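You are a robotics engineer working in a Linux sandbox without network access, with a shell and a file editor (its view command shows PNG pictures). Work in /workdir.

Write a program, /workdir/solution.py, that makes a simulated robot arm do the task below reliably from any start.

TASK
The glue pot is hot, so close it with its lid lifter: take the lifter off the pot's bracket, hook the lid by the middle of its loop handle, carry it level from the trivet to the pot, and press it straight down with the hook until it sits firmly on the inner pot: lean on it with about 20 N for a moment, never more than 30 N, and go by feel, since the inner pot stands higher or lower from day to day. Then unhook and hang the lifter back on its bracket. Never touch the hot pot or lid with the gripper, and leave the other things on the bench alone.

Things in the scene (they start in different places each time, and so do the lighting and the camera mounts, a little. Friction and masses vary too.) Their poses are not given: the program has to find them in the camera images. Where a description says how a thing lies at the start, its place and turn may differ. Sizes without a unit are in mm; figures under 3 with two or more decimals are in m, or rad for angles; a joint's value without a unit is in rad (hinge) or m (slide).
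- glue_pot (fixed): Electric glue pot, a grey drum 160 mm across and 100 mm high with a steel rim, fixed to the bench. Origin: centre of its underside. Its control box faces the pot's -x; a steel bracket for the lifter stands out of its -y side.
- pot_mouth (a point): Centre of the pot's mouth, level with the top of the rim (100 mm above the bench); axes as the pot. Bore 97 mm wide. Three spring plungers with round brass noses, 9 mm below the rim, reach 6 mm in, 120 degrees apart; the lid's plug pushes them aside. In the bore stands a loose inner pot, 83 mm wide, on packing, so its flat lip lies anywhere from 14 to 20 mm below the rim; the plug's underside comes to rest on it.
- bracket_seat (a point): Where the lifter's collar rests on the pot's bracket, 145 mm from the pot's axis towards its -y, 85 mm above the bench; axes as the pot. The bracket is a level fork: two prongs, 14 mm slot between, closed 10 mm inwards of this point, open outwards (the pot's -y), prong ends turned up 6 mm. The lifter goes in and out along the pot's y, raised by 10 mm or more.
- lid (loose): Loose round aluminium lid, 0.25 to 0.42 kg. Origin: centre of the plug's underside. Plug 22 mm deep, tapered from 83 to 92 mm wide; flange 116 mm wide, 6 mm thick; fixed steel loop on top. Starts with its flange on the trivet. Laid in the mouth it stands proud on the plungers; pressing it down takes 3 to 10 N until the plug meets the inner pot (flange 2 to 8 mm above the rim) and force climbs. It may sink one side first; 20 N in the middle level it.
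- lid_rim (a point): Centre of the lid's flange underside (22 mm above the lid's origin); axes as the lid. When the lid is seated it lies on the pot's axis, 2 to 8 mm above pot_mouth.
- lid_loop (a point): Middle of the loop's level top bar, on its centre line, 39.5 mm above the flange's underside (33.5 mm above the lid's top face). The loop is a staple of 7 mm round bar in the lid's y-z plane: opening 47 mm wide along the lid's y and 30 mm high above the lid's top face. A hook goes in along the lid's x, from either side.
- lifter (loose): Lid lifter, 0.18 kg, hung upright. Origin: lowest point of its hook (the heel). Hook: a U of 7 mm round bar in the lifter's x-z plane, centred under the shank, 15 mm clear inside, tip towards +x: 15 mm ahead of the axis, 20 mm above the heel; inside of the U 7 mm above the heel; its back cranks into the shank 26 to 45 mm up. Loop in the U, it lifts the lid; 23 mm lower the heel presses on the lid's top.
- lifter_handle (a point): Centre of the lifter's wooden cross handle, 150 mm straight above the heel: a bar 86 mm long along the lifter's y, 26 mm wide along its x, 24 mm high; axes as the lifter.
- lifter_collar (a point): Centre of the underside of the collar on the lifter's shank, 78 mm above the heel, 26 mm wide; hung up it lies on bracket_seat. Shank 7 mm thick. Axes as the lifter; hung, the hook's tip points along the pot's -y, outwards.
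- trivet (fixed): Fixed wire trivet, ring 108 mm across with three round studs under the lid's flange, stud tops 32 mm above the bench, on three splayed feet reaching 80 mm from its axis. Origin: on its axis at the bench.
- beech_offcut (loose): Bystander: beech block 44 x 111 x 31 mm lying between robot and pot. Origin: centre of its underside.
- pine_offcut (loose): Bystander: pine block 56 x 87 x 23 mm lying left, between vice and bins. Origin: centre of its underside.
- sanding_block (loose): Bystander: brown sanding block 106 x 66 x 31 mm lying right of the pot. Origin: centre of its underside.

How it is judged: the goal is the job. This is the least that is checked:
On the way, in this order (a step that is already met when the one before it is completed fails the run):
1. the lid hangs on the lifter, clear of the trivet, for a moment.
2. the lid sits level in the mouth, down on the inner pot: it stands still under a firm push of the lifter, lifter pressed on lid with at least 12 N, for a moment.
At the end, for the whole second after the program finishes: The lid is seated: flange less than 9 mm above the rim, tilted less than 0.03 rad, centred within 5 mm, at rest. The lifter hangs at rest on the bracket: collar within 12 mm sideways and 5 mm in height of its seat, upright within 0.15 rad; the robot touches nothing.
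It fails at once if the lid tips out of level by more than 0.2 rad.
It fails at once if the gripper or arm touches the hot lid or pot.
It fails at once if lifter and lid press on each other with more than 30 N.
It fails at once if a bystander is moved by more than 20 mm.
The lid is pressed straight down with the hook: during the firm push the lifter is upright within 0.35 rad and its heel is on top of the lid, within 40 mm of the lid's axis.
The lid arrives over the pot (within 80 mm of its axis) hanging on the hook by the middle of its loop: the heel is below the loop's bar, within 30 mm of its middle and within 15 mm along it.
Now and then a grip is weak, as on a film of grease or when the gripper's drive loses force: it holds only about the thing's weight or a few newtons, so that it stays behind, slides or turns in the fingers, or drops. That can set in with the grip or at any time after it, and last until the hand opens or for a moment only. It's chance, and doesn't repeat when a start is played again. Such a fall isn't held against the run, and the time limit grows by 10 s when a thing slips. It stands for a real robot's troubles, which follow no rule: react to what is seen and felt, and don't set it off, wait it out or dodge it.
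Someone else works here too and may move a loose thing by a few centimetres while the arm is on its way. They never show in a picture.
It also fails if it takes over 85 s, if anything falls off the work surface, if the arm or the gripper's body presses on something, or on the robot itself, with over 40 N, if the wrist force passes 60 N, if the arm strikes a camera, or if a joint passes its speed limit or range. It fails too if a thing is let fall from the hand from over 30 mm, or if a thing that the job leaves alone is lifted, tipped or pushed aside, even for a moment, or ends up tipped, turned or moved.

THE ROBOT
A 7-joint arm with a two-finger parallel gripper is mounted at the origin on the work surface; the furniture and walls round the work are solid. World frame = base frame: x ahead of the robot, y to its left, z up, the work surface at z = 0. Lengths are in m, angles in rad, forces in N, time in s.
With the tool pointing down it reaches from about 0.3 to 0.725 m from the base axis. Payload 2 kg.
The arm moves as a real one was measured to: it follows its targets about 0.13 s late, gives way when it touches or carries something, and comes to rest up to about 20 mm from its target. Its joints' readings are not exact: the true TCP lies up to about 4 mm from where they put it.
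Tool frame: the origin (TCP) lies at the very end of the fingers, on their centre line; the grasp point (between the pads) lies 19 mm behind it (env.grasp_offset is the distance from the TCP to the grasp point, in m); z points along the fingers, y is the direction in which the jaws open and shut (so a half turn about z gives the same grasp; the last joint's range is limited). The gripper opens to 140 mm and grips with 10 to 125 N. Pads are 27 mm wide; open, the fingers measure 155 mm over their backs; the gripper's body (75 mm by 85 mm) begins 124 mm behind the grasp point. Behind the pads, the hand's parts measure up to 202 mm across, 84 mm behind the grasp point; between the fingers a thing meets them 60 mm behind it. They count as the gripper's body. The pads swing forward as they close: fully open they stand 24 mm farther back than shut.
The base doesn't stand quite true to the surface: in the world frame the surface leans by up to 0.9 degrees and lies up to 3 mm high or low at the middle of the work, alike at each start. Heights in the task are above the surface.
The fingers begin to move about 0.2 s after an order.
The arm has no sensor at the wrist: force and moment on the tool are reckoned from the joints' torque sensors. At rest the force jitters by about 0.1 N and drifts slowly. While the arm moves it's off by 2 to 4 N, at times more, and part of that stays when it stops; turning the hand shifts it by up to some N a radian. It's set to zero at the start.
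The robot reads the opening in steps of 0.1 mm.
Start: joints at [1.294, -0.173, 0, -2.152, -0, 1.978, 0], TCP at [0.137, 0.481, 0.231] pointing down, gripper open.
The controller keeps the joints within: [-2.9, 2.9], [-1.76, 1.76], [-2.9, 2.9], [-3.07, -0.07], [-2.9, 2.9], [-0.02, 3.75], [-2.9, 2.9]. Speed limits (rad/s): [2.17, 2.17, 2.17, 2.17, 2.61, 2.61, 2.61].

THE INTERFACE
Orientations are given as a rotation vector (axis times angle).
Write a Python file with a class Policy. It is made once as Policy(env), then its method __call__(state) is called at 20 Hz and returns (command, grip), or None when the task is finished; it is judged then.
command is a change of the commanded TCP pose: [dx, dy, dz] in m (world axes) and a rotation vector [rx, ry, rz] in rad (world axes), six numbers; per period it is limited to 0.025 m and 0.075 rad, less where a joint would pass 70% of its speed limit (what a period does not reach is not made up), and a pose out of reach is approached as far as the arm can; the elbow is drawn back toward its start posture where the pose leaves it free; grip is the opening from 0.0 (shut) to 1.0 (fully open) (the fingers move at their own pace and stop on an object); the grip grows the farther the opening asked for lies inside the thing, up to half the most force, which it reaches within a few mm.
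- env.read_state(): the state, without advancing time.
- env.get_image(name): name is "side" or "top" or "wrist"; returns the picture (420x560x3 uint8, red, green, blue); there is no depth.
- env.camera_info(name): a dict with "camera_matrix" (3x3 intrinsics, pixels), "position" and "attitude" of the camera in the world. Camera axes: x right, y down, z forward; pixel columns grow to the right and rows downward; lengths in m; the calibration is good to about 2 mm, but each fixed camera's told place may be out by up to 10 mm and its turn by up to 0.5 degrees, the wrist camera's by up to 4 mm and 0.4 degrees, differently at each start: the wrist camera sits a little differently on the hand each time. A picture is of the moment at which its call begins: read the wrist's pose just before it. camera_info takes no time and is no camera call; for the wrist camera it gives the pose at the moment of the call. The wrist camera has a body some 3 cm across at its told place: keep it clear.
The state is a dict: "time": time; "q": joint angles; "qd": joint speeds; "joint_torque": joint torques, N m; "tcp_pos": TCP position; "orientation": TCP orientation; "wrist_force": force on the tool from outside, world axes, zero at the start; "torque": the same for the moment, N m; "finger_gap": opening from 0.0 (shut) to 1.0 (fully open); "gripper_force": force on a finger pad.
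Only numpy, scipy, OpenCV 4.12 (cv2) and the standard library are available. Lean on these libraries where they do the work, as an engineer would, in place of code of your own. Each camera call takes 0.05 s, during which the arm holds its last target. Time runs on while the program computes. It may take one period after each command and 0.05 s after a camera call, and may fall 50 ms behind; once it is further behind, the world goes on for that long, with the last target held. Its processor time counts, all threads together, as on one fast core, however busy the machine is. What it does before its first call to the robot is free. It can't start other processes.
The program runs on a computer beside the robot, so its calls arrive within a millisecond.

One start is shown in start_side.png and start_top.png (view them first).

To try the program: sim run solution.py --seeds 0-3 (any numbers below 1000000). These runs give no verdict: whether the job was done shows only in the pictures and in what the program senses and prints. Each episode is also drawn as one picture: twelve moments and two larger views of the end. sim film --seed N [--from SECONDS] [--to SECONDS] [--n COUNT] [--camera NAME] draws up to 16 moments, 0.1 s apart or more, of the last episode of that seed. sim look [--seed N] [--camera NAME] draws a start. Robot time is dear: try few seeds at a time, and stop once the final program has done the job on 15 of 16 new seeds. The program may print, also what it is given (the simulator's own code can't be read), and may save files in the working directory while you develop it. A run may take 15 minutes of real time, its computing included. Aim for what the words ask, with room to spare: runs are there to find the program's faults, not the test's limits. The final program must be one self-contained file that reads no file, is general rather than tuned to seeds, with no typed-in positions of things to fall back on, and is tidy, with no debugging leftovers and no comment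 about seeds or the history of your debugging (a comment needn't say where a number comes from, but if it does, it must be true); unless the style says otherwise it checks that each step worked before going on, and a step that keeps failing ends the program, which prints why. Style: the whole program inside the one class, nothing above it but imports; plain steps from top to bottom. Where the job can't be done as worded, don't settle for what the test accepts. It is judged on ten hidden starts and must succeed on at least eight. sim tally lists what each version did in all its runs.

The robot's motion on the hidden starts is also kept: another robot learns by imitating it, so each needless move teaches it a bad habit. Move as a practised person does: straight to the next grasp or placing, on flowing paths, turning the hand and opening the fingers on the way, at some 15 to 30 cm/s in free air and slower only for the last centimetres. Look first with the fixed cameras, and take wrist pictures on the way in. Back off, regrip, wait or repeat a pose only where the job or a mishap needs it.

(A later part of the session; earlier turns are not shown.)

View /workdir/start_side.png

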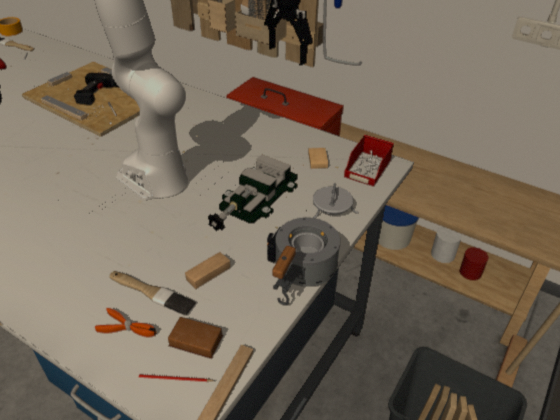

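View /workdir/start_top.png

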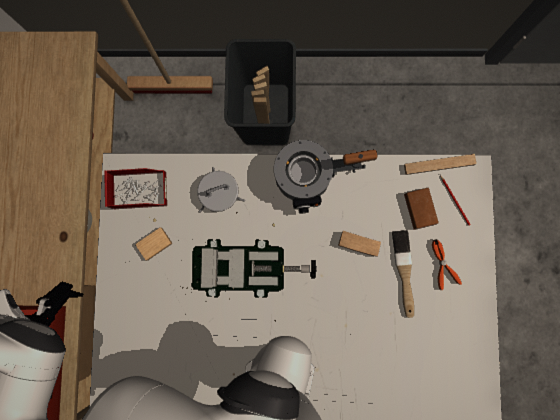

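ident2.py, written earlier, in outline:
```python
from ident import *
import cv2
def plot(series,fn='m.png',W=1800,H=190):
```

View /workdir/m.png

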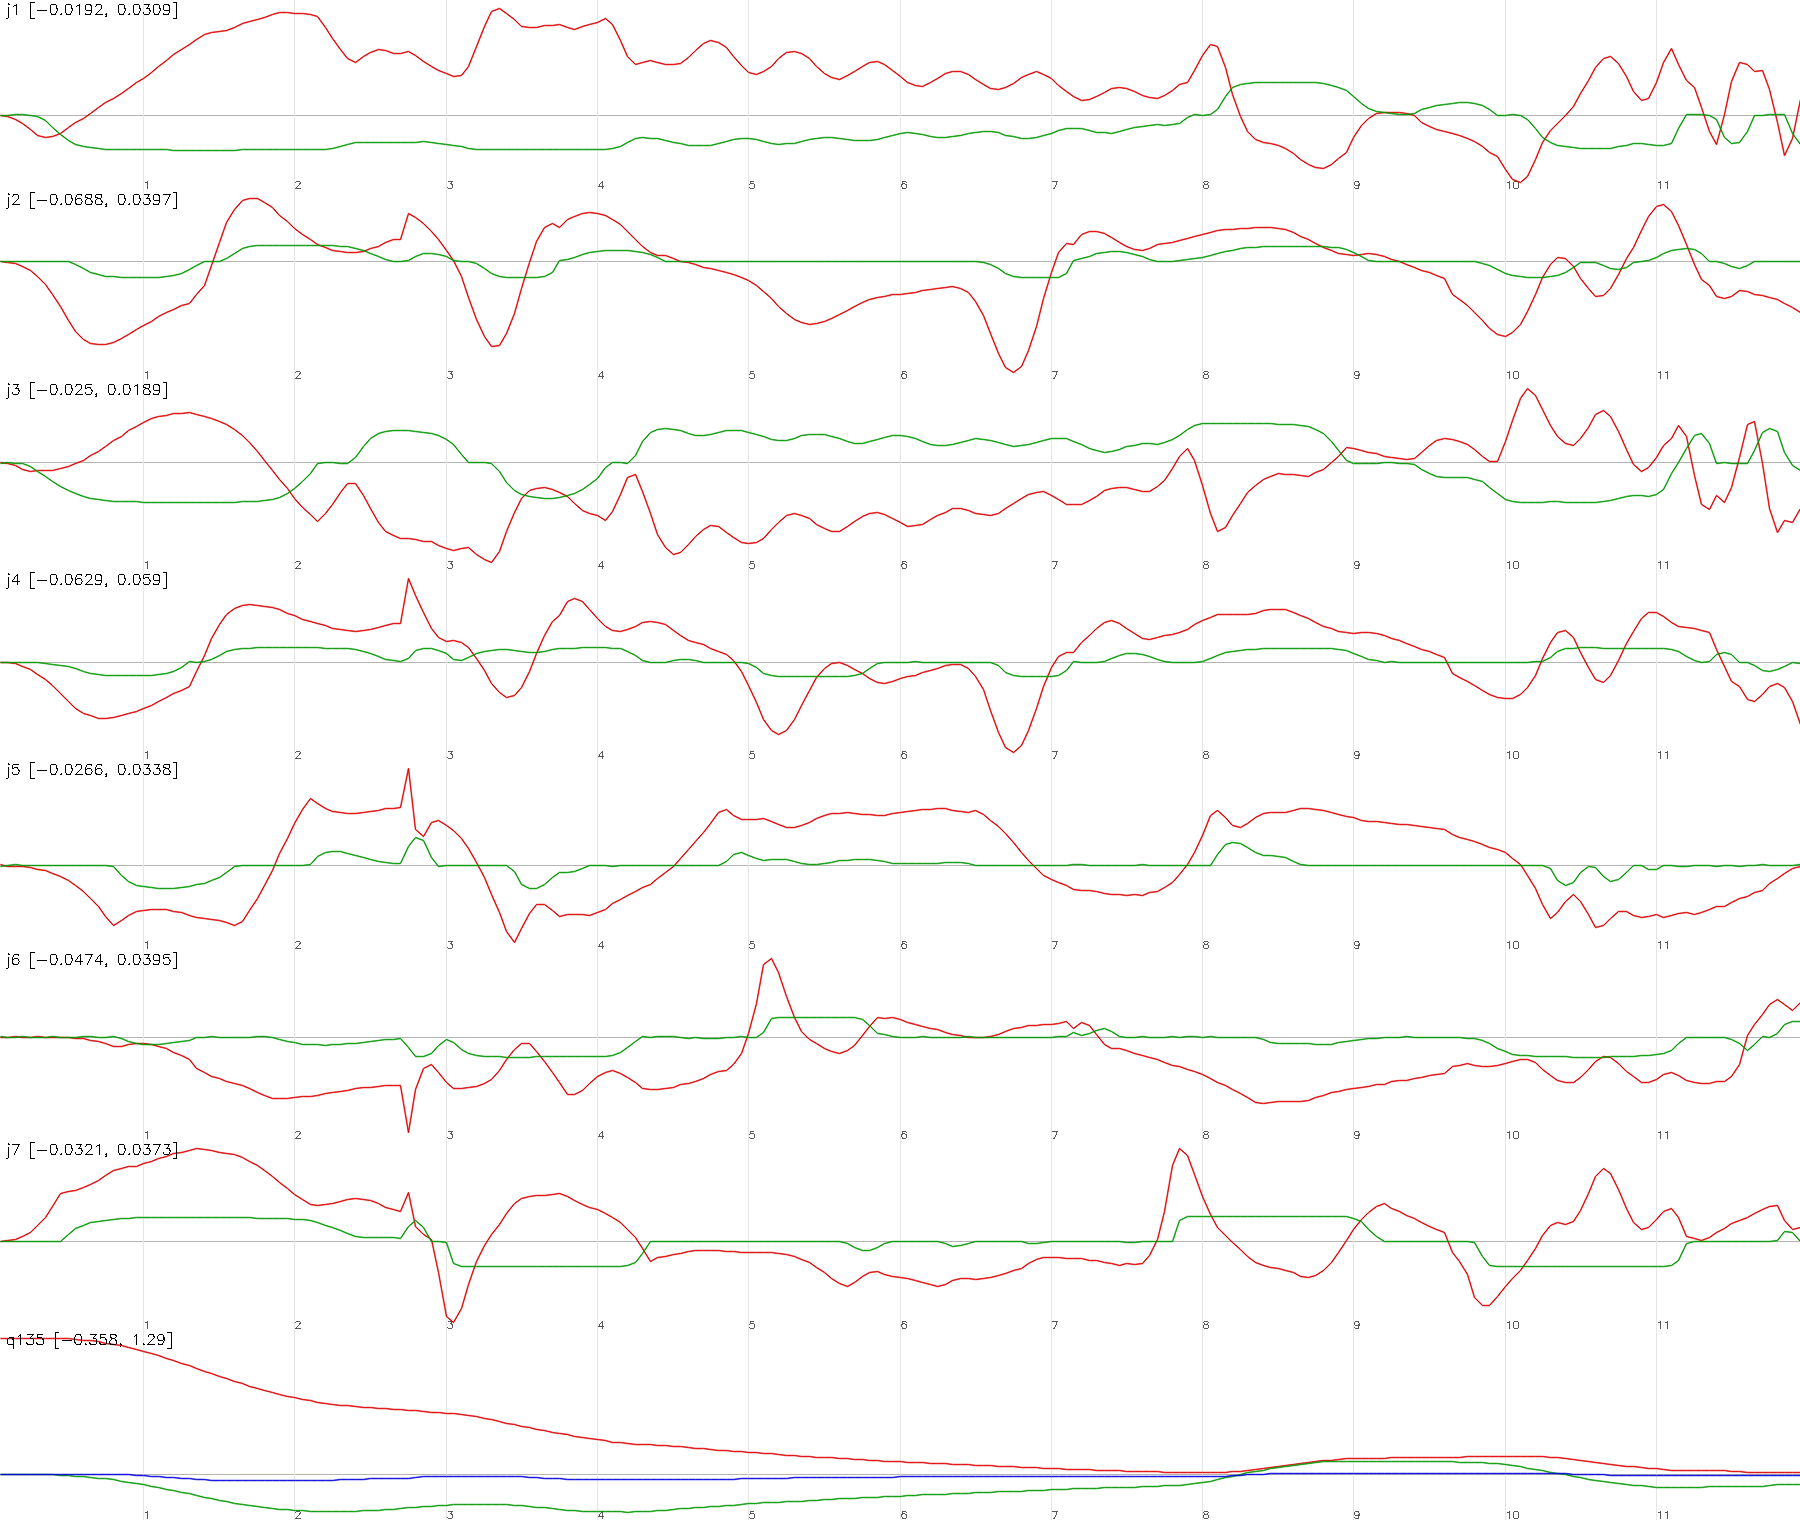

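```bash
cd /workdir; cat > ident3.py <<'E'
from ident2 import *
from scipy.optimize import least_squares
MS=[4.97,.647,3.23,3.59,1.23,1.67,.735]
CM=[[.004,.002,-.048],[-.003,-.029,.003],[.028,.039,-.067],[-.053,.104,.027],[-.012,.041,-.038],[.06,-.014,-.01],[.01,-.004,.06]]
def dyn(q):
    T=np.eye(4);Z=[];O=[];M=np.zeros((7,7))
    for i,(qi,a,d,al) in enumerate(zip(q,[0,0,0,.0825,-.0825,0,.088],[.333,0,.316,0,.384,0,0],np.pi/2*np.array([0,-1,1,1,-1,1,1]))):
        c,s,ca,sa=np.cos(qi),np.sin(qi),np.cos(al),np.sin(al)
        T=T@np.array([[c,-s,0,a],[s*ca,c*ca,-sa,-d*sa],[s*sa,c*sa,ca,d*ca],[0,0,0,1]]);Z.append(T[:3,2]);O.append(T[:3,3])
        for m,cm in [(MS[i],CM[i])]+([(1.2,[0,0,.18])] if i==6 else []):
            Jv=np.cross(Z,T[:3,:3]@cm+T[:3,3]-np.array(O));Jw=np.array(Z)
            M[:i+1,:i+1]+=m*Jv@Jv.T+.005*m*Jw@Jw.T
    Z=np.array(Z);O=np.array(O)
    return T,Z,O,M
def data():
    out=[]
    for log,kpf in [(pickle.load(open('d/e2.pkl','rb'))[:260],lambda k:0 if k<54 else 1 if k<192 else 2)]:
        C=cmds(log,kpf);t=np.array([l[0]['time'] for l in log]);qd=np.array([l[0]['qd'] for l in log]);qdd=np.gradient(qd,t,axis=0)
        for k in range(3,len(log)):
            st=log[k][0];J=jac(st['q'],st['tcp_pos']);Ji=np.linalg.pinv(J)
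            d=[Ji@np.r_[P-st['tcp_pos'],(Q*R.from_rotvec(st['orientation']).inv()).as_rotvec()] for P,Q in (C[k-1],C[k-2])]
            T,Z,O,M=dyn(st['q']);n=np.linalg.svd(J)[2][-1];n*=np.sign(n[0])
            out.append((d[0],d[1],qd[k],qdd[k],T,Z,O,M,n,t[k]))
    return [np.array(a) for a in zip(*out)]
if __name__=='__main__':
  d1,d2,qd,qdd,T,Z,O,M,n,t=data()
  def tau(x):
    Kq=np.array([40,30,50,25,35,25,10])*x[0:7];Dq=np.array([4,6,5,5,3,2,1])*x[7:14]
    p=T[:,:3,3]+T[:,:3,2]*x[14]*.107
    J=np.concatenate([np.cross(Z,p[:,None]-O),Z],2)
    K=np.einsum('nia,a,nja->nij',J,np.repeat([750*x[15],15*x[16]],3),J)+np.diag(Kq)
    D=np.einsum('nia,a,nja->nij',J,np.repeat([37*x[17],2*x[18]],3),J)+np.diag(Dq)
    mv=lambda A,v:np.einsum('nij,nj->ni',A,v)
    f=mv(K,d1+(x[19]-1)*(d2-d1))-mv(D,qd)-mv(M,qdd)-np.repeat([.5*x[20],.2*x[21]],[4,3])*qdd
    w=(abs(qd)>.012)*1.;r=f-np.sign(qd)*x[22:29]-(x[29:36]-1);Kn=mv(K,n)
    a=-(w*Kn*r).sum(1)/((w*Kn*Kn).sum(1)+30)
    return f+a[:,None]*Kn,w*(r+a[:,None]*Kn)
  s=least_squares(lambda x:np.r_[tau(x)[1].ravel(),(x[:22]-1)*1.,(x[22:]-1)*.1],np.ones(36),loss='soft_l1',f_scale=.3)
  x=s.x;print(x[:7],x[7:14],x[14:22],x[22:29],x[29:]-1,tau(x)[1].std(0),sep='\n');np.save('d/x.npy',x)
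  f=tau(x)[0];f0=tau(np.ones(36))[0]
  plot([('j%d'%(j+1),t,[f[:,j],np.tanh(qd[:,j]/.03)*.5,f0[:,j]]) for j in range(7)])
E
python3 ident3.py
```

View /workdir/m.png

```text
[0.4036 0.792  2.4419 0.6447 0.8931 0.746  0.7344]
[0.6308 0.8108 1.0986 0.7062 0.923  0.8877 0.783 ]
[0.8649 0.4639 0.9654 0.896  0.8646 1.4008 0.0518 0.2103]
[0.4653 1.2678 2.2836 0.6584 0.9632 0.3811 0.3664]
[ 0.3571 -1.1857 -1.6681  0.5125 -0.0299 -0.0109  0.098 ]
[0.2141 0.1255 0.0314 0.1502 0.0444 0.0441 0.0314]
```

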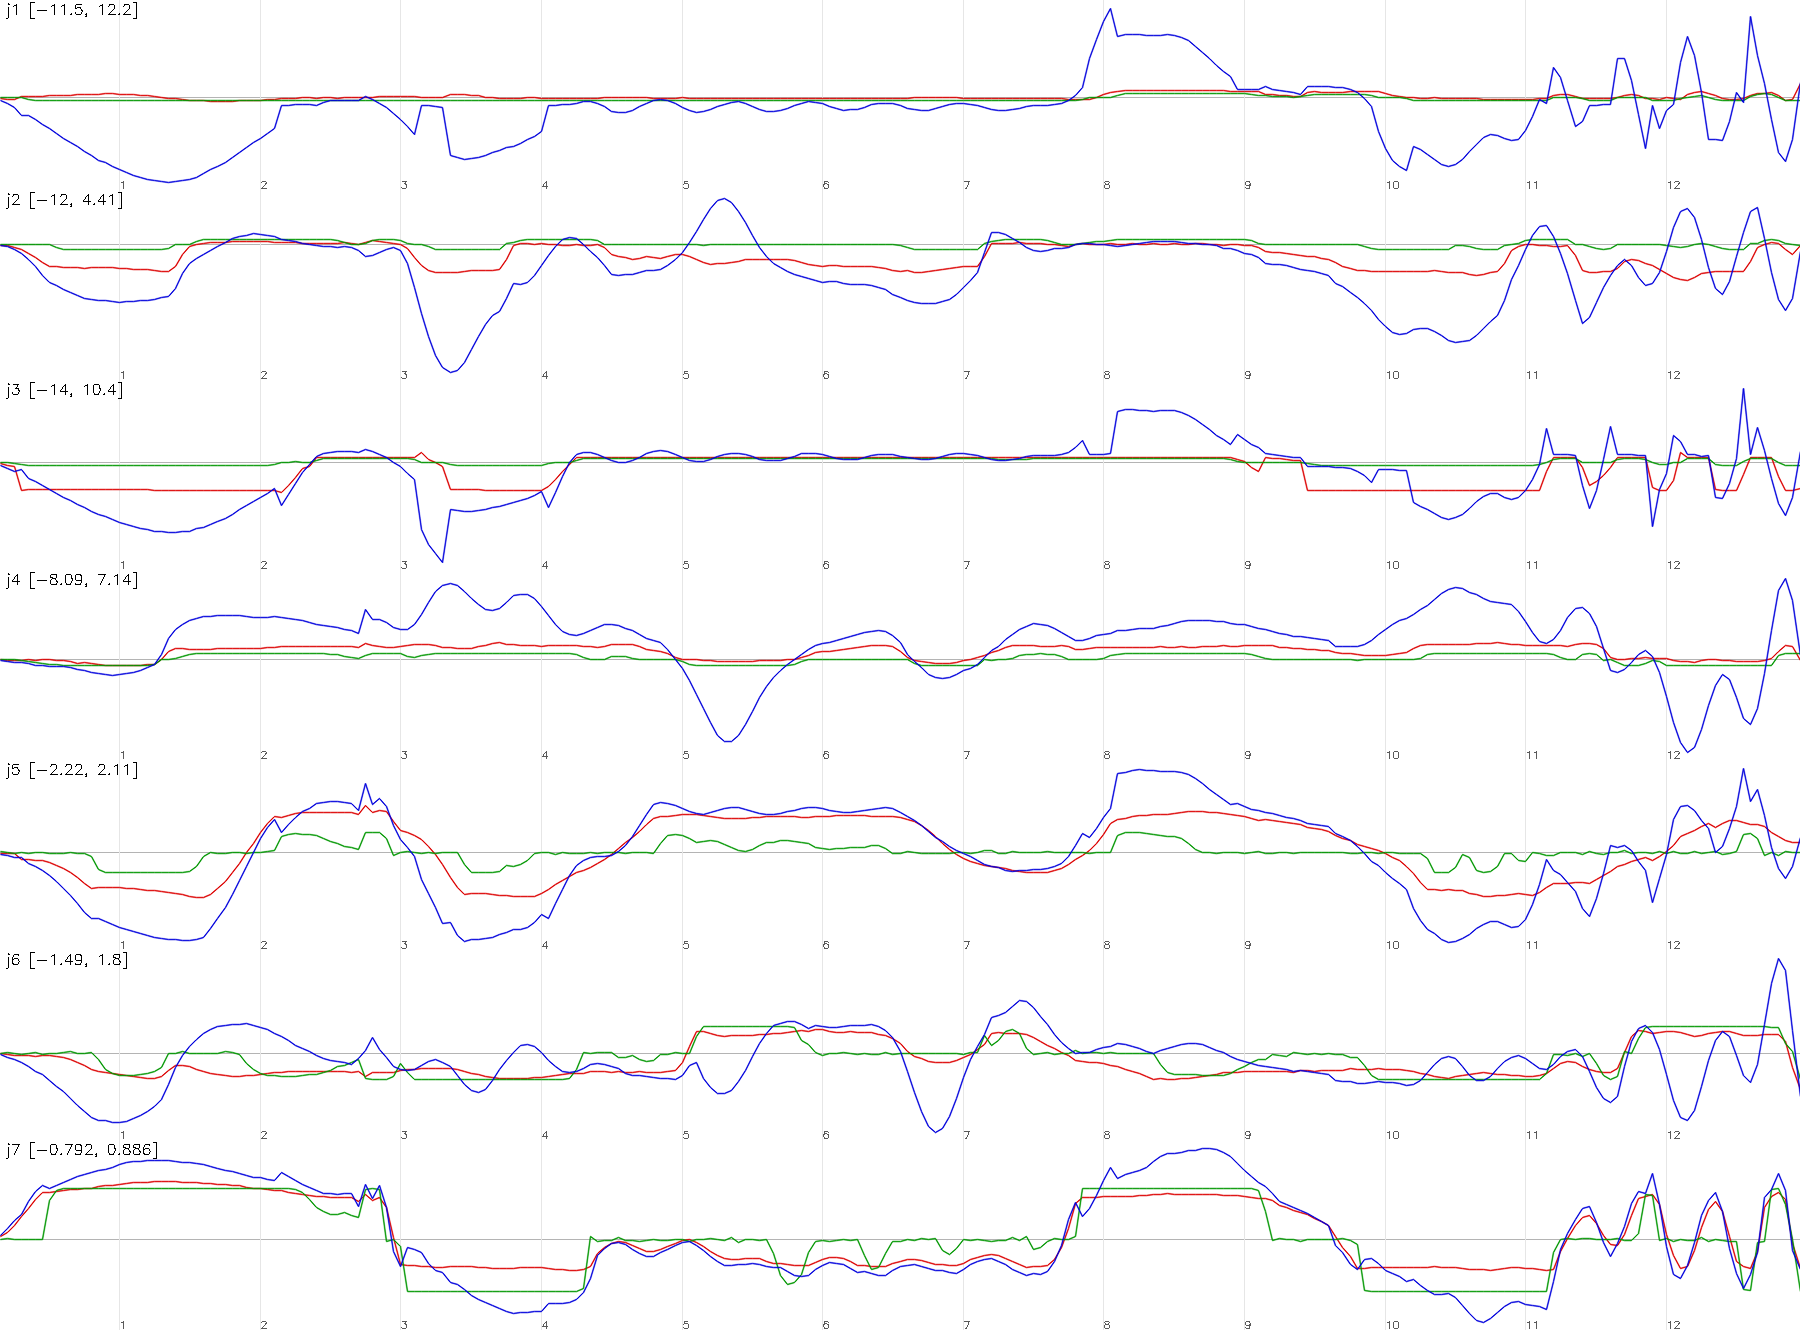

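```bash
cd /workdir; cat > ident4.py <<'E'
from ident3 import *
def tcp(q):
    T,Z,O=fk(q);p=T[:3,3]+T[:3,2]*.3509
    return p,T[:3,:3],np.vstack([np.cross(Z,p-O).T,Z.T])
def ik(qc,P,Q,kn):
    p,Rm,J=tcp(qc);N=np.eye(7)-np.linalg.pinv(J)@J
    qc=qc-kn*N[:,2]*qc[2]
    for i in range(3):
        p,Rm,J=tcp(qc);qc=qc+np.linalg.pinv(J)@np.r_[P-p,cv2.Rodrigues(Q@Rm.T)[0].ravel() if 0 else R.from_matrix(Q@Rm.T).as_rotvec()]
    return qc
if __name__=='__main__':
  L=[(pickle.load(open('d/e2.pkl','rb'))[:260],lambda k:0 if k<54 else 1 if k<192 else 2)]+[(pickle.load(open(f,'rb'))[0],lambda k:0) for f in('d/e1_554.pkl','d/e1_539.pkl')]
  st=L[0][0][50][0];print(tcp(st['q'])[1].T@R.from_rotvec(st['orientation']).as_matrix())
  def qcs(log,kpf,kn):
    qc=log[0][0]['q'];o=[]
    for P,Q in cmds(log,kpf): qc=ik(qc,P,Q.as_matrix(),kn);o.append(qc)
    return np.array(o)
  for log,kpf in L[:2]:
   q=np.array([l[0]['q'] for l in log])
   print(q[::15,2])
   for kn in (.02,.03,.04,.05,.06):
    qc=qcs(log,kpf,kn);print(kn,(qc[:-2]-q[2:])[::15,2])
E
python3 ident4.py
```

```text
[[ 1.  0. -0.]
 [-0.  1. -0.]
 [ 0.  0.  1.]]
[-0.     -0.0442 -0.2456 -0.3493 -0.2939 -0.3337 -0.3329 -0.2616 -0.2063 -0.1607 -0.1235 -0.001   0.1241  0.1131 -0.0323 -0.1256 -0.098  -0.0625]
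0.02 [-0.     -0.0164 -0.04   -0.0529 -0.0764 -0.1227 -0.1226 -0.1345 -0.1442 -0.1335 -0.134  -0.1261 -0.1215 -0.1106 -0.0881 -0.0666 -0.0656 -0.1008]
0.03 [-0.     -0.0151 -0.0279 -0.0177 -0.023  -0.0543 -0.0371 -0.0388 -0.042  -0.0352 -0.0342 -0.0312 -0.0412 -0.0471 -0.0344 -0.011  -0.0099 -0.0444]
0.04 [-0.     -0.0138 -0.0164  0.0141  0.022   0.0006  0.0287  0.0309  0.0279  0.0282  0.0258  0.0211 -0.0048 -0.025  -0.018   0.0094  0.0127 -0.0208]
0.05 [-0.     -0.0125 -0.0055  0.0429  0.0602  0.0449  0.0797  0.0821  0.0762  0.0692  0.0622  0.0497  0.0091 -0.0218 -0.0165  0.017   0.0238 -0.0084]
0.06 [-0.     -0.0112  0.0049  0.0689  0.0924  0.0807  0.1194  0.12    0.1098  0.0961  0.0846  0.0651  0.0116 -0.0267 -0.0203  0.0205  0.0311  0.0002]
[-0.     -0.0416 -0.2338 -0.3355 -0.2812 -0.2316 -0.315  -0.3901 -0.3292 -0.2539 -0.1964 -0.1528 -0.1185 -0.0941]
0.02 [-0.     -0.0154 -0.0377 -0.049  -0.0626 -0.0915 -0.1289 -0.1448 -0.1458 -0.151  -0.1527 -0.1468 -0.1369]
0.03 [-0.     -0.0141 -0.0261 -0.0156 -0.0121 -0.0301 -0.0556 -0.0467 -0.034  -0.0336 -0.0333 -0.0298 -0.0252]
0.04 [-0.     -0.0129 -0.0151  0.0147  0.0307  0.0185  0.      0.0255  0.045   0.0447  0.0415  0.0386  0.0356]
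0.05 [-0.     -0.0117 -0.0047  0.042   0.0669  0.0568  0.0424  0.0796  0.102   0.0982  0.0894  0.0794  0.0694]
0.06 [-0.     -0.0105  0.0052  0.0667  0.0976  0.087   0.0751  0.1211  0.1442  0.1356  0.1207  0.1044  0.0885]
```

```bash
cd /workdir; cat > ident5.py <<'E'
from ident4 import *
L=[(pickle.load(open('d/e2.pkl','rb'))[:260],lambda k:0 if k<54 else 1 if k<192 else 2)]+[(pickle.load(open(f,'rb'))[0],lambda k:0) for f in('d/e1_554.pkl','d/e1_539.pkl')]
rows=[]
for log,kpf in L:
    Q={}
    for kn in (.032,.038):
        qc=log[0][0]['q'];o=[]
        for P,Rr in cmds(log,kpf): qc=ik(qc,P,Rr.as_matrix(),kn);o.append(qc)
        Q[kn]=np.array(o)
    t=np.array([l[0]['time'] for l in log]);qd=np.array([l[0]['qd'] for l in log]);qdd=np.gradient(qd,t,axis=0)
    for k in range(3,len(log)-1):
        if t[k+1]-t[k-2]>.16: continue
        q=log[k][0]['q'];n=np.linalg.svd(tcp(q)[2])[2][-1]
        rows.append((Q[.032][k-1]-q,Q[.032][k-2]-Q[.032][k-1],Q[.038][k-1]-Q[.032][k-1],qd[k],qdd[k],*dyn(q),n))
d1,dd,dn,qd,qdd,T,Z,O,M,n=[np.array(a) for a in zip(*rows)]
mv=lambda A,v:np.einsum('nij,nj->ni',A,v)
def tau(x):
    Kq=np.array([40,30,50,25,35,25,10])*x[0:7];Dq=np.array([4,6,5,5,3,2,1])*x[7:14]
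    p=T[:,:3,3]+T[:,:3,2]*x[14]*.107
    J=np.concatenate([np.cross(Z,p[:,None]-O),Z],2)
    K=np.einsum('nia,a,nja->nij',J,np.repeat([400*x[15],15*x[16]],3),J)+np.diag(Kq)
    D=np.einsum('nia,a,nja->nij',J,np.repeat([37*x[17],2*x[18]],3),J)+np.diag(Dq)
    f=mv(K,d1+(x[19]-1)*dd+x[36]*.5*dn)-mv(D,qd)-mv(M,qdd)-np.repeat([.2*x[20],.1*x[21]],[4,3])*qdd
    w=(abs(qd)>.012)*1.;r=f-np.sign(qd)*x[22:29]-(x[29:36]-1);Kn=mv(K,n)
    a=-(w*Kn*r).sum(1)/((w*Kn*Kn).sum(1)+1000)
    return w*(r+a[:,None]*Kn)
for pw in (1,100):
    W=np.r_[np.full(19,pw),np.full(18,.3)]
    x=least_squares(lambda x:np.r_[tau(x).ravel(),(x-1)*W],np.ones(37),loss='soft_l1',f_scale=.3).x
    print(x[:7],x[7:14],x[14:22],x[22:29],x[29:36]-1,x[36],tau(x).std(0),'',sep='\n')
E
python3 ident5.py
```

```text
[0.5463 0.6805 4.8959 0.8361 0.9045 0.6604 0.8881]
[0.7981 0.7718 2.303  0.8914 0.8591 0.735  0.9445]
[0.8569 0.8692 1.1079 0.8851 1.0551 1.3785 0.3441 0.377 ]
[0.5187 1.1769 3.2485 0.7    1.0042 0.3615 0.3987]
[ 0.0488 -1.1288  0.2113  0.6118  0.0648  0.0294  0.0883]
1.6380969214662724
[0.1612 0.101  0.0551 0.0718 0.032  0.0303 0.0139]

[0.9998 0.9988 1.0005 0.9988 1.     0.9996 1.    ]
[1.0001 1.0005 0.9999 1.0012 1.     1.0002 1.    ]
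[0.9995 0.995  1.0053 1.0001 0.9973 1.4097 0.9385 0.5214]
[1.0816 1.4472 0.6076 0.9285 1.0893 0.5257 0.3887]
[ 0.2397 -1.3262 -0.1874  0.6835  0.0289 -0.0005  0.0679]
1.6584183165333615
[0.2041 0.133  0.1647 0.0897 0.0193 0.0336 0.0089]
```

```bash
cd /workdir; cat > armsim.py <<'E'
from ident4 import *
import itertools,multiprocessing as mp
F=np.array([1.08,1.45,.7,.93,1.09,.53,.39]);B=np.array([.24,-1.33,-.19,.68,0,0,.07])
def KD(q):
    T,Z,O,M=dyn(q);J=np.hstack([np.cross(Z,T[:3,3]+.107*T[:3,2]-O),Z])
    return J*np.repeat([400,15],3)@J.T+np.diag([40,30,50,25,35,25,10]),J*np.repeat([37,2],3)@J.T+np.diag([4,6,5,5,3,2,1]),M+np.diag([.19]*4+[.05]*3),J
DOWN=R.from_euler('x',np.pi)
def run(par):
    lam,v0,fs,kp,ki,m=par;rng=np.random.default_rng(0)
    Ft=F*np.array([1.1,.9,1.2,1.1,.95,.9,1.05])
    q=np.array([1.294,-.1737,0,-2.153,0,1.978,0]);qd=np.zeros(7);qc=q.copy();H=[q.copy()]*5
    def pose(q):
        p,Rm,J=tcp(q);return np.r_[p,(R.from_matrix(Rm)*DOWN.inv()).as_rotvec()],J
    x=pose(q)[0];x0=x.copy();segs=[];t=0;ends=[]
    for p,y,T,ov in [((.52,-.22,.21),-.2,4,0),((.52,-.22,.13),-.2,1.2,.7),((.52,-.22,.152),-.2,.6,-.7),((.515,-.26,.152),-.2,.7,.2),((.515,-.26,.26),-.2,1,.2),((.55,.2,.26),.6,2.4,.4),((.55,.2,.165),.6,1.3,.7),((.528,.185,.165),.6,.7,-.1),((.528,.185,.3),.6,1.5,0),((.55,-.08,.3),-.2,2,.7),((.55,-.08,.25),-.2,1.2,.3)]:
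        n=np.r_[p,0,0,y];segs.append((t-ov,T,n-x));x=n;t+=T-ov;ends.append(t)
    def ref(t):
        r=x0.copy()
        for t0,T,d in segs:u=np.clip((t-t0)/T,0,1);r+=d*u**3*(10-15*u+6*u*u)
        return r
    I=np.zeros(6);E=[];ts=np.arange(0,t+1,.05);fr=np.zeros(7)
    for t in ts:
        x,J=pose(q);r=ref(t);e=np.r_[r[:3]-x[:3],(R.from_rotvec(r[3:])*R.from_rotvec(x[3:]).inv()).as_rotvec()];E.append(np.r_[e[:3]+np.cross(e[3:],[0,0,-.125]),e[3:]])
        r=ref(t+.07);a,b=ref(t+.02),ref(t+.12);v=(b-a)/.1;ac=(a+b-2*r)/.0025
        K,D,M,Jf=KD(q);Ji=np.linalg.pinv(J);nq=qd-Ji@J@qd
        w=Ji@v+nq
        tau=D@w+(M@Ji@ac if m<0 else m*Jf[:,:3]@ac[:3])+fs*F*np.tanh((w+lam*Ji@e)/v0)+B
        I+=ki*e;u=J@np.linalg.solve(K,tau)+I+kp*e
        qn=ik(qc,r[:3]+u[:3],(R.from_rotvec(u[3:])*R.from_rotvec(r[3:])*DOWN).as_matrix(),.037)
        dt=.005;A=np.linalg.inv(M+dt*D);ext=J[2]*(-.8 if t>ends[7]+.4 else 0)
        for i in range(10):
            H.append(qc+(qn-qc)*(i+1)/10)
            vv=A@(M@qd+dt*(K@(H[-5]-q)-B+ext+fr))
            for it in range(6):
                for j in range(7):
                    nf=min(max(fr[j]-vv[j]/(A[j,j]*dt),-Ft[j]),Ft[j]);vv+=A[:,j]*dt*(nf-fr[j]);fr[j]=nf
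            qd=vv;q=q+dt*qd
        qc=qn
    E=np.array(E)*1e3;nn=np.linalg.norm(E[:,:3],axis=1)
    sel=((ts>ends[1]-.2)&(ts<ends[3]))|((ts>ends[6]-.3)&(ts<ends[7]+.4))|(ts>ends[10]-.8)
    return par,nn[sel].mean(),nn[sel].max(),nn.max()
if __name__=='__main__':
    P=list(itertools.product((2,5),(.005,.015),(.85,1),(0,.4),(.05,.15),(-1,7)))+[(4,.01,0,.4,.15,7)]
    for r in sorted(mp.Pool(4).map(run,P),key=lambda r:r[1]):print(r[0],np.round(r[1:],2))
E
OMP_NUM_THREADS=1 python3 armsim.py
```

```text
(5, 0.005, 1, 0.4, 0.15, -1) [0.52 1.45 5.32]
(5, 0.005, 1, 0.4, 0.05, -1) [0.54 1.43 4.71]
(2, 0.005, 1, 0.4, 0.15, -1) [0.55 1.37 5.35]
(5, 0.005, 1, 0, 0.15, -1) [0.61 1.58 6.33]
(5, 0.005, 0.85, 0.4, 0.15, -1) [0.66 1.77 5.25]
(2, 0.005, 1, 0.4, 0.05, -1) [0.66 1.45 4.98]
(2, 0.005, 1, 0, 0.15, -1) [0.68 1.71 6.44]
(5, 0.015, 1, 0.4, 0.05, -1) [0.69 1.47 4.72]
(2, 0.015, 1, 0.4, 0.05, -1) [0.7  1.78 4.97]
(5, 0.005, 1, 0, 0.05, -1) [0.71 1.85 5.95]
(5, 0.015, 1, 0, 0.05, -1) [0.72 1.64 5.93]
(5, 0.015, 1, 0.4, 0.15, -1) [0.73 1.69 5.26]
(5, 0.005, 0.85, 0.4, 0.05, -1) [0.74 1.43 5.31]
(2, 0.005, 0.85, 0.4, 0.15, -1) [0.76 1.58 5.28]
(2, 0.015, 1, 0.4, 0.15, -1) [0.77 1.62 5.33]
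(5, 0.015, 1, 0, 0.15, -1) [0.78 1.78 6.23]
(2, 0.005, 0.85, 0.4, 0.05, -1) [0.79 1.41 5.37]
(5, 0.005, 0.85, 0, 0.15, -1) [0.8  2.27 6.31]
(2, 0.015, 1, 0, 0.05, -1) [0.84 1.91 6.28]
(5, 0.015, 0.85, 0.4, 0.15, -1) [0.85 2.74 5.19]
(2, 0.005, 1, 0, 0.05, -1) [0.85 1.92 6.33]
(5, 0.005, 0.85, 0, 0.05, -1) [0.89 1.66 6.42]
(5, 0.015, 0.85, 0, 0.15, -1) [0.89 3.08 6.26]
(5, 0.015, 0.85, 0.4, 0.05, -1) [0.9  2.32 5.21]
(2, 0.005, 0.85, 0, 0.15, -1) [0.9  2.09 6.37]
(2, 0.005, 0.85, 0, 0.05, -1) [0.93 1.69 6.73]
(2, 0.015, 0.85, 0.4, 0.05, -1) [0.94 2.26 5.35]
(5, 0.005, 1, 0.4, 0.05, 7) [0.98 2.34 5.07]
(2, 0.015, 0.85, 0.4, 0.15, -1) [1.   2.74 5.29]
(5, 0.015, 0.85, 0, 0.05, -1) [1.04 2.78 6.42]
(5, 0.005, 1, 0.4, 0.15, 7) [1.05 2.95 5.73]
(5, 0.015, 1, 0.4, 0.15, 7) [1.08 2.94 5.56]
(5, 0.005, 0.85, 0.4, 0.15, 7) [1.12 2.69 5.71]
(5, 0.015, 1, 0.4, 0.05, 7) [1.12 2.46 5.03]
(5, 0.005, 0.85, 0.4, 0.05, 7) [1.12 2.16 5.59]
(2, 0.005, 0.85, 0.4, 0.15, 7) [1.14 2.75 5.75]
(5, 0.015, 0.85, 0.4, 0.15, 7) [1.14 2.88 5.63]
(2, 0.015, 1, 0.4, 0.05, 7) [1.15 2.57 5.39]
(2, 0.015, 1, 0.4, 0.15, 7) [1.15 2.88 5.75]
(2, 0.005, 1, 0.4, 0.15, 7) [1.15 3.   5.79]
(2, 0.015, 0.85, 0, 0.05, -1) [1.16 2.71 6.69]
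(5, 0.015, 1, 0, 0.15, 7) [1.17 3.65 6.61]
(2, 0.015, 0.85, 0, 0.15, -1) [1.18 3.15 6.38]
(2, 0.005, 1, 0.4, 0.05, 7) [1.19 2.7  5.43]
(2, 0.015, 1, 0, 0.15, -1) [1.2  1.98 6.41]
(2, 0.005, 0.85, 0.4, 0.05, 7) [1.2  2.21 5.88]
(5, 0.005, 1, 0, 0.05, 7) [1.2  2.86 6.61]
(5, 0.005, 1, 0, 0.15, 7) [1.24 3.67 6.53]
(2, 0.015, 0.85, 0.4, 0.15, 7) [1.25 2.98 5.75]
(5, 0.015, 0.85, 0.4, 0.05, 7) [1.26 2.5  5.59]
(2, 0.005, 0.85, 0, 0.15, 7) [1.27 3.44 6.95]
(5, 0.015, 0.85, 0, 0.15, 7) [1.28 3.3  6.75]
(2, 0.015, 0.85, 0.4, 0.05, 7) [1.31 2.43 5.83]
(5, 0.005, 0.85, 0, 0.15, 7) [1.33 3.41 6.72]
(2, 0.005, 1, 0, 0.15, 7) [1.33 3.69 6.97]
(2, 0.015, 1, 0, 0.15, 7) [1.41 3.58 6.94]
(5, 0.015, 1, 0, 0.05, 7) [1.44 3.18 6.54]
(2, 0.015, 0.85, 0, 0.15, 7) [1.44 3.57 6.94]
(2, 0.005, 1, 0, 0.05, 7) [1.44 3.   7.04]
(5, 0.005, 0.85, 0, 0.05, 7) [1.47 3.12 7.13]
(2, 0.015, 1, 0, 0.05, 7) [1.57 3.47 6.95]
(5, 0.015, 0.85, 0, 0.05, 7) [1.67 3.26 7.08]
(2, 0.005, 0.85, 0, 0.05, 7) [1.68 3.23 7.49]
(2, 0.015, 0.85, 0, 0.05, 7) [1.83 3.51 7.39]
(4, 0.01, 0, 0.4, 0.15, 7) [ 3.17  7.75 10.85]
```

```bash
cd /workdir; cat > p_vision.py <<'E'

    # ------------------------------------------------------------------ vision

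    def look(self, camera):
        """Take a picture; it comes with the camera's and the hand's pose at that moment."""
        hand = self.hand_pose(self.env.read_state())
        info = self.env.camera_info(camera)
        image = self.env.get_image(camera).astype(np.float32)
        self.state = self.env.read_state()
        return SimpleNamespace(image=image, hand=hand, K=info["camera_matrix"], eye=info["position"],
                               axes=Rotation.from_rotvec(info["attitude"]).as_matrix())

    @staticmethod
    def project(view, points):
        rays = (points - view.eye) @ view.axes @ view.K.T
        return rays[..., :2] / rays[..., 2:]

    @staticmethod
    def sample(view, pixels):
        return cv2.remap(view.image, pixels.astype(np.float32), None, cv2.INTER_LINEAR)

    @staticmethod
    def orange(rgb):
        return (rgb[..., 0] - rgb[..., 1]) / (rgb.sum(-1) + 40)

    def ring_map(self, view, height, radii):
        """For each cell of the plan, how well level circles round it lie along edges (at most 1)."""
        to_world = np.column_stack([[self.CELL, 0, 0], [0, self.CELL, 0], [*self.PLAN_ORIGIN, height] - view.eye])
        plan = cv2.warpPerspective(view.image, view.K @ view.axes.T @ to_world, self.PLAN_CELLS,
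                                   flags=cv2.WARP_INVERSE_MAP | cv2.INTER_LINEAR)
        gx, gy = cv2.Sobel(plan, -1, 1, 0, scale=1 / 8), cv2.Sobel(plan, -1, 0, 1, scale=1 / 8)
        xx, yy, xy = (cv2.transform(g, np.ones((1, 3))) for g in (gx * gx, gy * gy, gx * gy))
        half = int(max(radii) / self.CELL) + 3
        y, x = np.mgrid[-half:half + 1, -half:half + 1]
        rings = sum(np.exp(-(np.hypot(x, y) - r / self.CELL) ** 2) for r in radii)
        rings = rings / rings.sum() * np.exp(2j * np.arctan2(y, x))
        return (cv2.filter2D((xx - yy) / (xx + yy + 20), -1, rings.real.copy())
                + cv2.filter2D(2 * xy / (xx + yy + 20), -1, rings.imag.copy()))

    # A model is an array of outline samples: point (3), tangent (3), radius of the
    # rounded surface about that point, and the kind of edge expected there.

    @staticmethod
    def arc(centre, radius, kind, count, span=(0, 2 * np.pi), rounding=0.0):
        a = span[0] + (np.arange(count) + 0.5) / count * (span[1] - span[0])
        return np.c_[centre + radius * np.c_[np.cos(a), np.sin(a), 0 * a], -np.sin(a), np.cos(a), 0 * a,
                     np.tile([rounding, kind], (count, 1))]

    def rod(self, points, along):
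        """Both flanks of a piece of 7 mm round bar."""
        return np.array([[*p, *np.multiply(side, along), 0.0035, self.DARK] for p in points for side in (1, -1)])

    def handle_model(self, view, pose):
        """The edges of the handle, a rounded box, that form its outline in this view."""
        half = self.HANDLE / 2 - self.HANDLE_ROUNDING
        eye = self.carry(self.invert(pose), view.eye)
        axes, rows = np.eye(3), []
        for (i, j, k), a, b in product([(0, 1, 2), (1, 2, 0), (2, 0, 1)], (1, -1), (1, -1)):
            middle = a * half[j] * axes[j] + b * half[k] * axes[k]
            if (a * eye[j] > half[j]) != (b * eye[k] > half[k]):
                tangent = axes[i] * np.sign(np.cross(middle - eye, axes[i]) @ middle)
                rows += [[*(middle + s * half[i] * axes[i]), *tangent, self.HANDLE_ROUNDING, self.WOOD]
                         for s in np.linspace(-1, 1, 16 if i == 1 else 7)]
        return np.array(rows)

    def outline(self, view, model, pose):
        """The model's outline as seen in the view: points and outward directions, in the model's frame."""
        outward = np.cross(model[:, :3] - self.carry(self.invert(pose), view.eye), model[:, 3:6])
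        outward /= np.linalg.norm(outward, axis=1, keepdims=True)
        return model[:, :3] + model[:, 6:7] * outward, outward

    def edges(self, view, model, pose, reach):
        """Search `reach` pixels across the outline: points, image normals, edge pixels, edge strengths."""
        points, outward = self.outline(view, model, pose)
        pixels, beside = self.project(view, self.carry(pose, np.array([points, points + 0.001 * outward])))
        normals = (beside - pixels) / np.linalg.norm(beside - pixels, axis=1, keepdims=True)
        steps = np.arange(-reach - 1.5, reach + 1.51, 0.25)
        rgb = self.sample(view, pixels[:, None] + steps[:, None] * normals[:, None])
        rgb = gaussian_filter1d(rgb, 1.5, axis=1)
        grey, orange, kind = rgb.mean(-1), self.orange(rgb), model[:, 7:].astype(int)
        shade = grey / (grey.mean(1, keepdims=True) + 20)
        rise = shade[:, 9:-3] - shade[:, 3:-9]
        line = np.minimum(shade[:, :-12], shade[:, 12:]) - shade[:, 6:-6]
        response = np.choose(kind, [abs(rise), 3 * line, rise, 3 * (orange[:, 3:-9] - orange[:, 9:-3])])
        hidden = maximum_filter1d((grey < 16) | (orange > 0.1), 13, axis=1)[:, 6:-6]
        response[hidden & (kind <= self.LINE)] = 0
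        steps = steps[6:-6]
        best = (response * (1 - 0.5 * (steps / reach) ** 2)
                * (response >= maximum_filter1d(response, 5, axis=1))).argmax(1)
        strength = response[np.arange(len(best)), best] * (abs(steps[best]) < reach)
        return points, normals, pixels + steps[best, None] * normals, strength

    def match(self, view, model, pose):
        """How much of the outline lies on clear edges, from 0 to 1."""
        return np.tanh(self.edges(view, model, pose, 1.5)[3].clip(0) / 0.15).mean()

    def fit(self, view, model, pose, spread, reaches=(6, 3, 1.5)):
        """Lay the model on the picture's edges, moving it by about `spread` along and about its own axes.

        Returns the pose and the share of the outline that was found.
        """
        shift, share = np.zeros(6), 0.0
        for reach in reaches:
            points, normals, found, strength = self.edges(view, model, self.compose(pose, shift * spread), reach)
            seen = strength > 0.05

            def misses(u):
                pixels = self.project(view, self.carry(pose, self.carry(u * spread, points[seen])))
                return np.r_[((pixels - found[seen]) * normals[seen]).sum(1), np.tile(0.1 * u, 25)]

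            result = least_squares(misses, shift, loss="cauchy", f_scale=0.25 * reach, max_nfev=8)
            shift, share = result.x, np.sum(abs(result.fun[:seen.sum()]) < 0.8) / len(model)
        return self.compose(pose, shift * spread), share

    # ------------------------------------------------------------------ poses

    @staticmethod
    def upright(position, yaw):
        return np.r_[position, 0, 0, yaw]

    @staticmethod
    def carry(pose, points):
        return points @ cv2.Rodrigues(pose[3:])[0].T + pose[:3]

    def compose(self, a, b):
        b = np.array(b, float)
        return np.r_[self.carry(a, b[:3]), (Rotation.from_rotvec(a[3:]) * Rotation.from_rotvec(b[3:])).as_rotvec()]

    @staticmethod
    def invert(pose):
        return np.r_[-pose[:3] @ cv2.Rodrigues(pose[3:])[0], -pose[3:]]

    @staticmethod
    def minus(a, b):
        """The move, in world axes, that takes pose b to pose a."""
        return np.r_[a[:3] - b[:3], (Rotation.from_rotvec(a[3:]) * Rotation.from_rotvec(-b[3:])).as_rotvec()]

    def plus(self, pose, move):
        return self.minus(move, -pose)

    def hand_pose(self, state):
        return self.compose(np.r_[state["tcp_pos"], state["orientation"]], [0, 0, 0, np.pi, 0, 0])
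E
cat > vt.py <<'E'
from itertools import product
from types import SimpleNamespace
import cv2,numpy as np,pickle,time
from scipy.ndimage import gaussian_filter1d,maximum_filter1d
from scipy.optimize import least_squares
from scipy.spatial.transform import Rotation
np.set_printoptions(precision=1,suppress=True,linewidth=200)
exec('class P:\n    STEP,LINE,DARK,WOOD=range(4);HANDLE=np.array([.026,.086,.024]);HANDLE_ROUNDING=.007\n'+open('p_vision.py').read())
s=P()
def V(p):
    s.env=SimpleNamespace(read_state=lambda:p[3],camera_info=lambda n:p[1],get_image=lambda n:p[2]);return s.look('')
def draw(v,items,box=None,k=5):
    im=cv2.resize(v.image[...,::-1].astype(np.uint8),None,fx=k,fy=k,interpolation=cv2.INTER_CUBIC)
    for m,p in items:
        px=(s.project(v,s.carry(p,s.outline(v,m,p)[0]))+.5)*k-.5
        for u in px: cv2.circle(im,tuple(np.int32(u.round())),2,(0,255,0),-1)
    return cv2.getRectSubPix(im,(box or 600,)*2,tuple(px.mean(0)))
if __name__=='__main__':
  potm=np.r_[s.arc(0,.08,0,60),s.arc(0,.0485,2,48)];lidm=s.arc(0,.0575,1,72)
  loop=s.rod(np.linspace([0,-.02,.0335],[0,.02,.0335],10),[0,1,0]);btn=s.arc([0,0,.0125],.0055,3,12);btn[:,3:6]*=-1
  ims=[]
  for f,pot,lid,yaw in [('554',[.554,-.069],[.467,.156],-.2),('539',[.539,-.117],[.482,.234],-.08)]:
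    for i,p in enumerate([p for p in pickle.load(open(f'd/e1_{f}.pkl','rb'))[1] if p[0]=='wrist']):
        v=V(p);t=time.process_time()
        a,sa=s.fit(v,potm,np.r_[pot,.1,0,0,0],np.array([.01,.01,.004,0,0,0]),(14,6,3,1.5));t=time.process_time()-t
        a1=s.fit(v,potm[:60],a,np.array([.01,.01,.01,0,0,0]),(3,1.5))[0];a2=s.fit(v,potm[60:],a,np.array([.01,.01,.01,0,0,0]),(3,1.5))[0]
        b,sb=s.fit(v,lidm,np.r_[lid,.038,0,0,0],np.array([.01,.01,.004,0,0,0]),(14,6,3,1.5))
        b=max((s.upright(b[:3],y) for y in np.arange(-1.57,1.57,.1)),key=lambda p:s.match(v,loop,p))
        b,sl=s.fit(v,loop,b,np.array([0,0,0,0,0,.1]),(2,1.5))
        h=np.r_[pot+.145*np.array([np.sin(yaw),-np.cos(yaw)]),.157,0,0,yaw];hm=np.r_[s.handle_model(v,h),btn]
        h,sh=s.fit(v,hm,h,np.array([.01,.01,.004,0,0,.1]),(14,6,3,1.5))
        print(i,a[:3]*1e3,np.r_[a1[2],a2[2]]*1e3,'%.2f'%sa,b[[0,1,2,5]]*1e3,'%.2f %.2f'%(sb,sl),h[[0,1,2,5]]*1e3,'%.2f'%sh,'%.3f'%t)
        if i==0: ims.append(draw(v,[(loop,b),(lidm,b)]))
        if i==6: ims+=[draw(v,[(potm,a)],k=4),draw(v,[(hm,h)])]
  cv2.imwrite('m.png',np.vstack([np.hstack(ims[i:i+3]) for i in range(0,6,3)]))
E
OMP_NUM_THREADS=1 python3 vt.py
```

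View /workdir/m.png

```text
0 [549.7 -72.2 100.1] [ 99.7 102.9] 0.70 [466.2 159.6  27.6 -54.4] 0.93 0.90 [ 525.2 -211.1  157.  -200. ] 0.00 0.023
1 [549.5 -72.1 100.1] [ 99.9 101.8] 0.58 [466.1 159.8  27.7 -51.7] 0.89 1.00 [ 525.2 -211.1  157.  -200. ] 0.00 0.022
2 [549.4 -71.3  97.9] [ 96.8 100.9] 0.86 [465.  161.5  29.6   1.1] 0.93 0.70 [ 528.  -216.5  155.4 -185.5] 0.69 0.018
3 [549.2 -69.   98. ] [ 96.7 101.9] 0.80 [464.4 160.4  35.5 -39.3] 0.81 0.70 [ 528.  -214.1  152.3 -192.3] 0.88 0.019
4 [549.3 -67.6  97.5] [ 96.  101.1] 0.82 [465.1 163.9  31.2 166.9] 0.54 0.05 [ 527.3 -211.8  152.8 -209.6] 0.92 0.018
5 [549.3 -67.7  97.4] [ 96.2 101.3] 0.84 [465.1 163.9  31.1 -79.3] 0.61 0.20 [ 527.1 -211.8  153.4 -201.9] 0.90 0.018
6 [549.8 -67.7  97.7] [ 96.2 100.9] 0.80 [  465.2   160.2    36.8 -1570. ] 0.40 0.00 [ 527.9 -211.8  154.2 -192. ] 1.00 0.016
0 [ 536.8 -121.7  103.6] [103.4 104.3] 0.19 [490.5 235.3  31.4 817.7] 0.92 0.85 [ 527.4 -261.5  157.   -80. ] 0.00 0.016
1 [ 537.3 -122.5  102.5] [102.8 103.1] 0.23 [490.3 235.6  31.3 830. ] 0.89 0.90 [ 527.4 -261.5  157.   -80. ] 0.00 0.016
2 [ 535.  -117.9  105.3] [104.2 107.9] 0.67 [487.3 235.9  36.  700.1] 0.92 0.45 [ 527.4 -261.5  157.   -80. ] 0.00 0.015
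3 [ 533.2 -115.8  102.2] [101.2 106.6] 0.83 [485.4 237.4  36.1 530. ] 0.53 0.05 [ 521.5 -261.9  158.6 -108.1] 0.93 0.016
4 [ 533.1 -114.8  102.2] [100.6 105.6] 0.89 [  482.   234.    38. -1570.] 0.00 0.00 [ 520.5 -259.5  158.4 -105.4] 0.94 0.016
5 [ 533.2 -114.5  101.8] [100.8 105.7] 0.89 [  482.   234.    38. -1570.] 0.00 0.00 [ 520.4 -259.6  158.3 -103.5] 0.93 0.016
6 [ 533.6 -114.5  102. ] [100.9 105.9] 0.84 [  482.   234.    38. -1570.] 0.00 0.00 [ 520.9 -259.5  159.1 -102.2] 0.97 0.016
```

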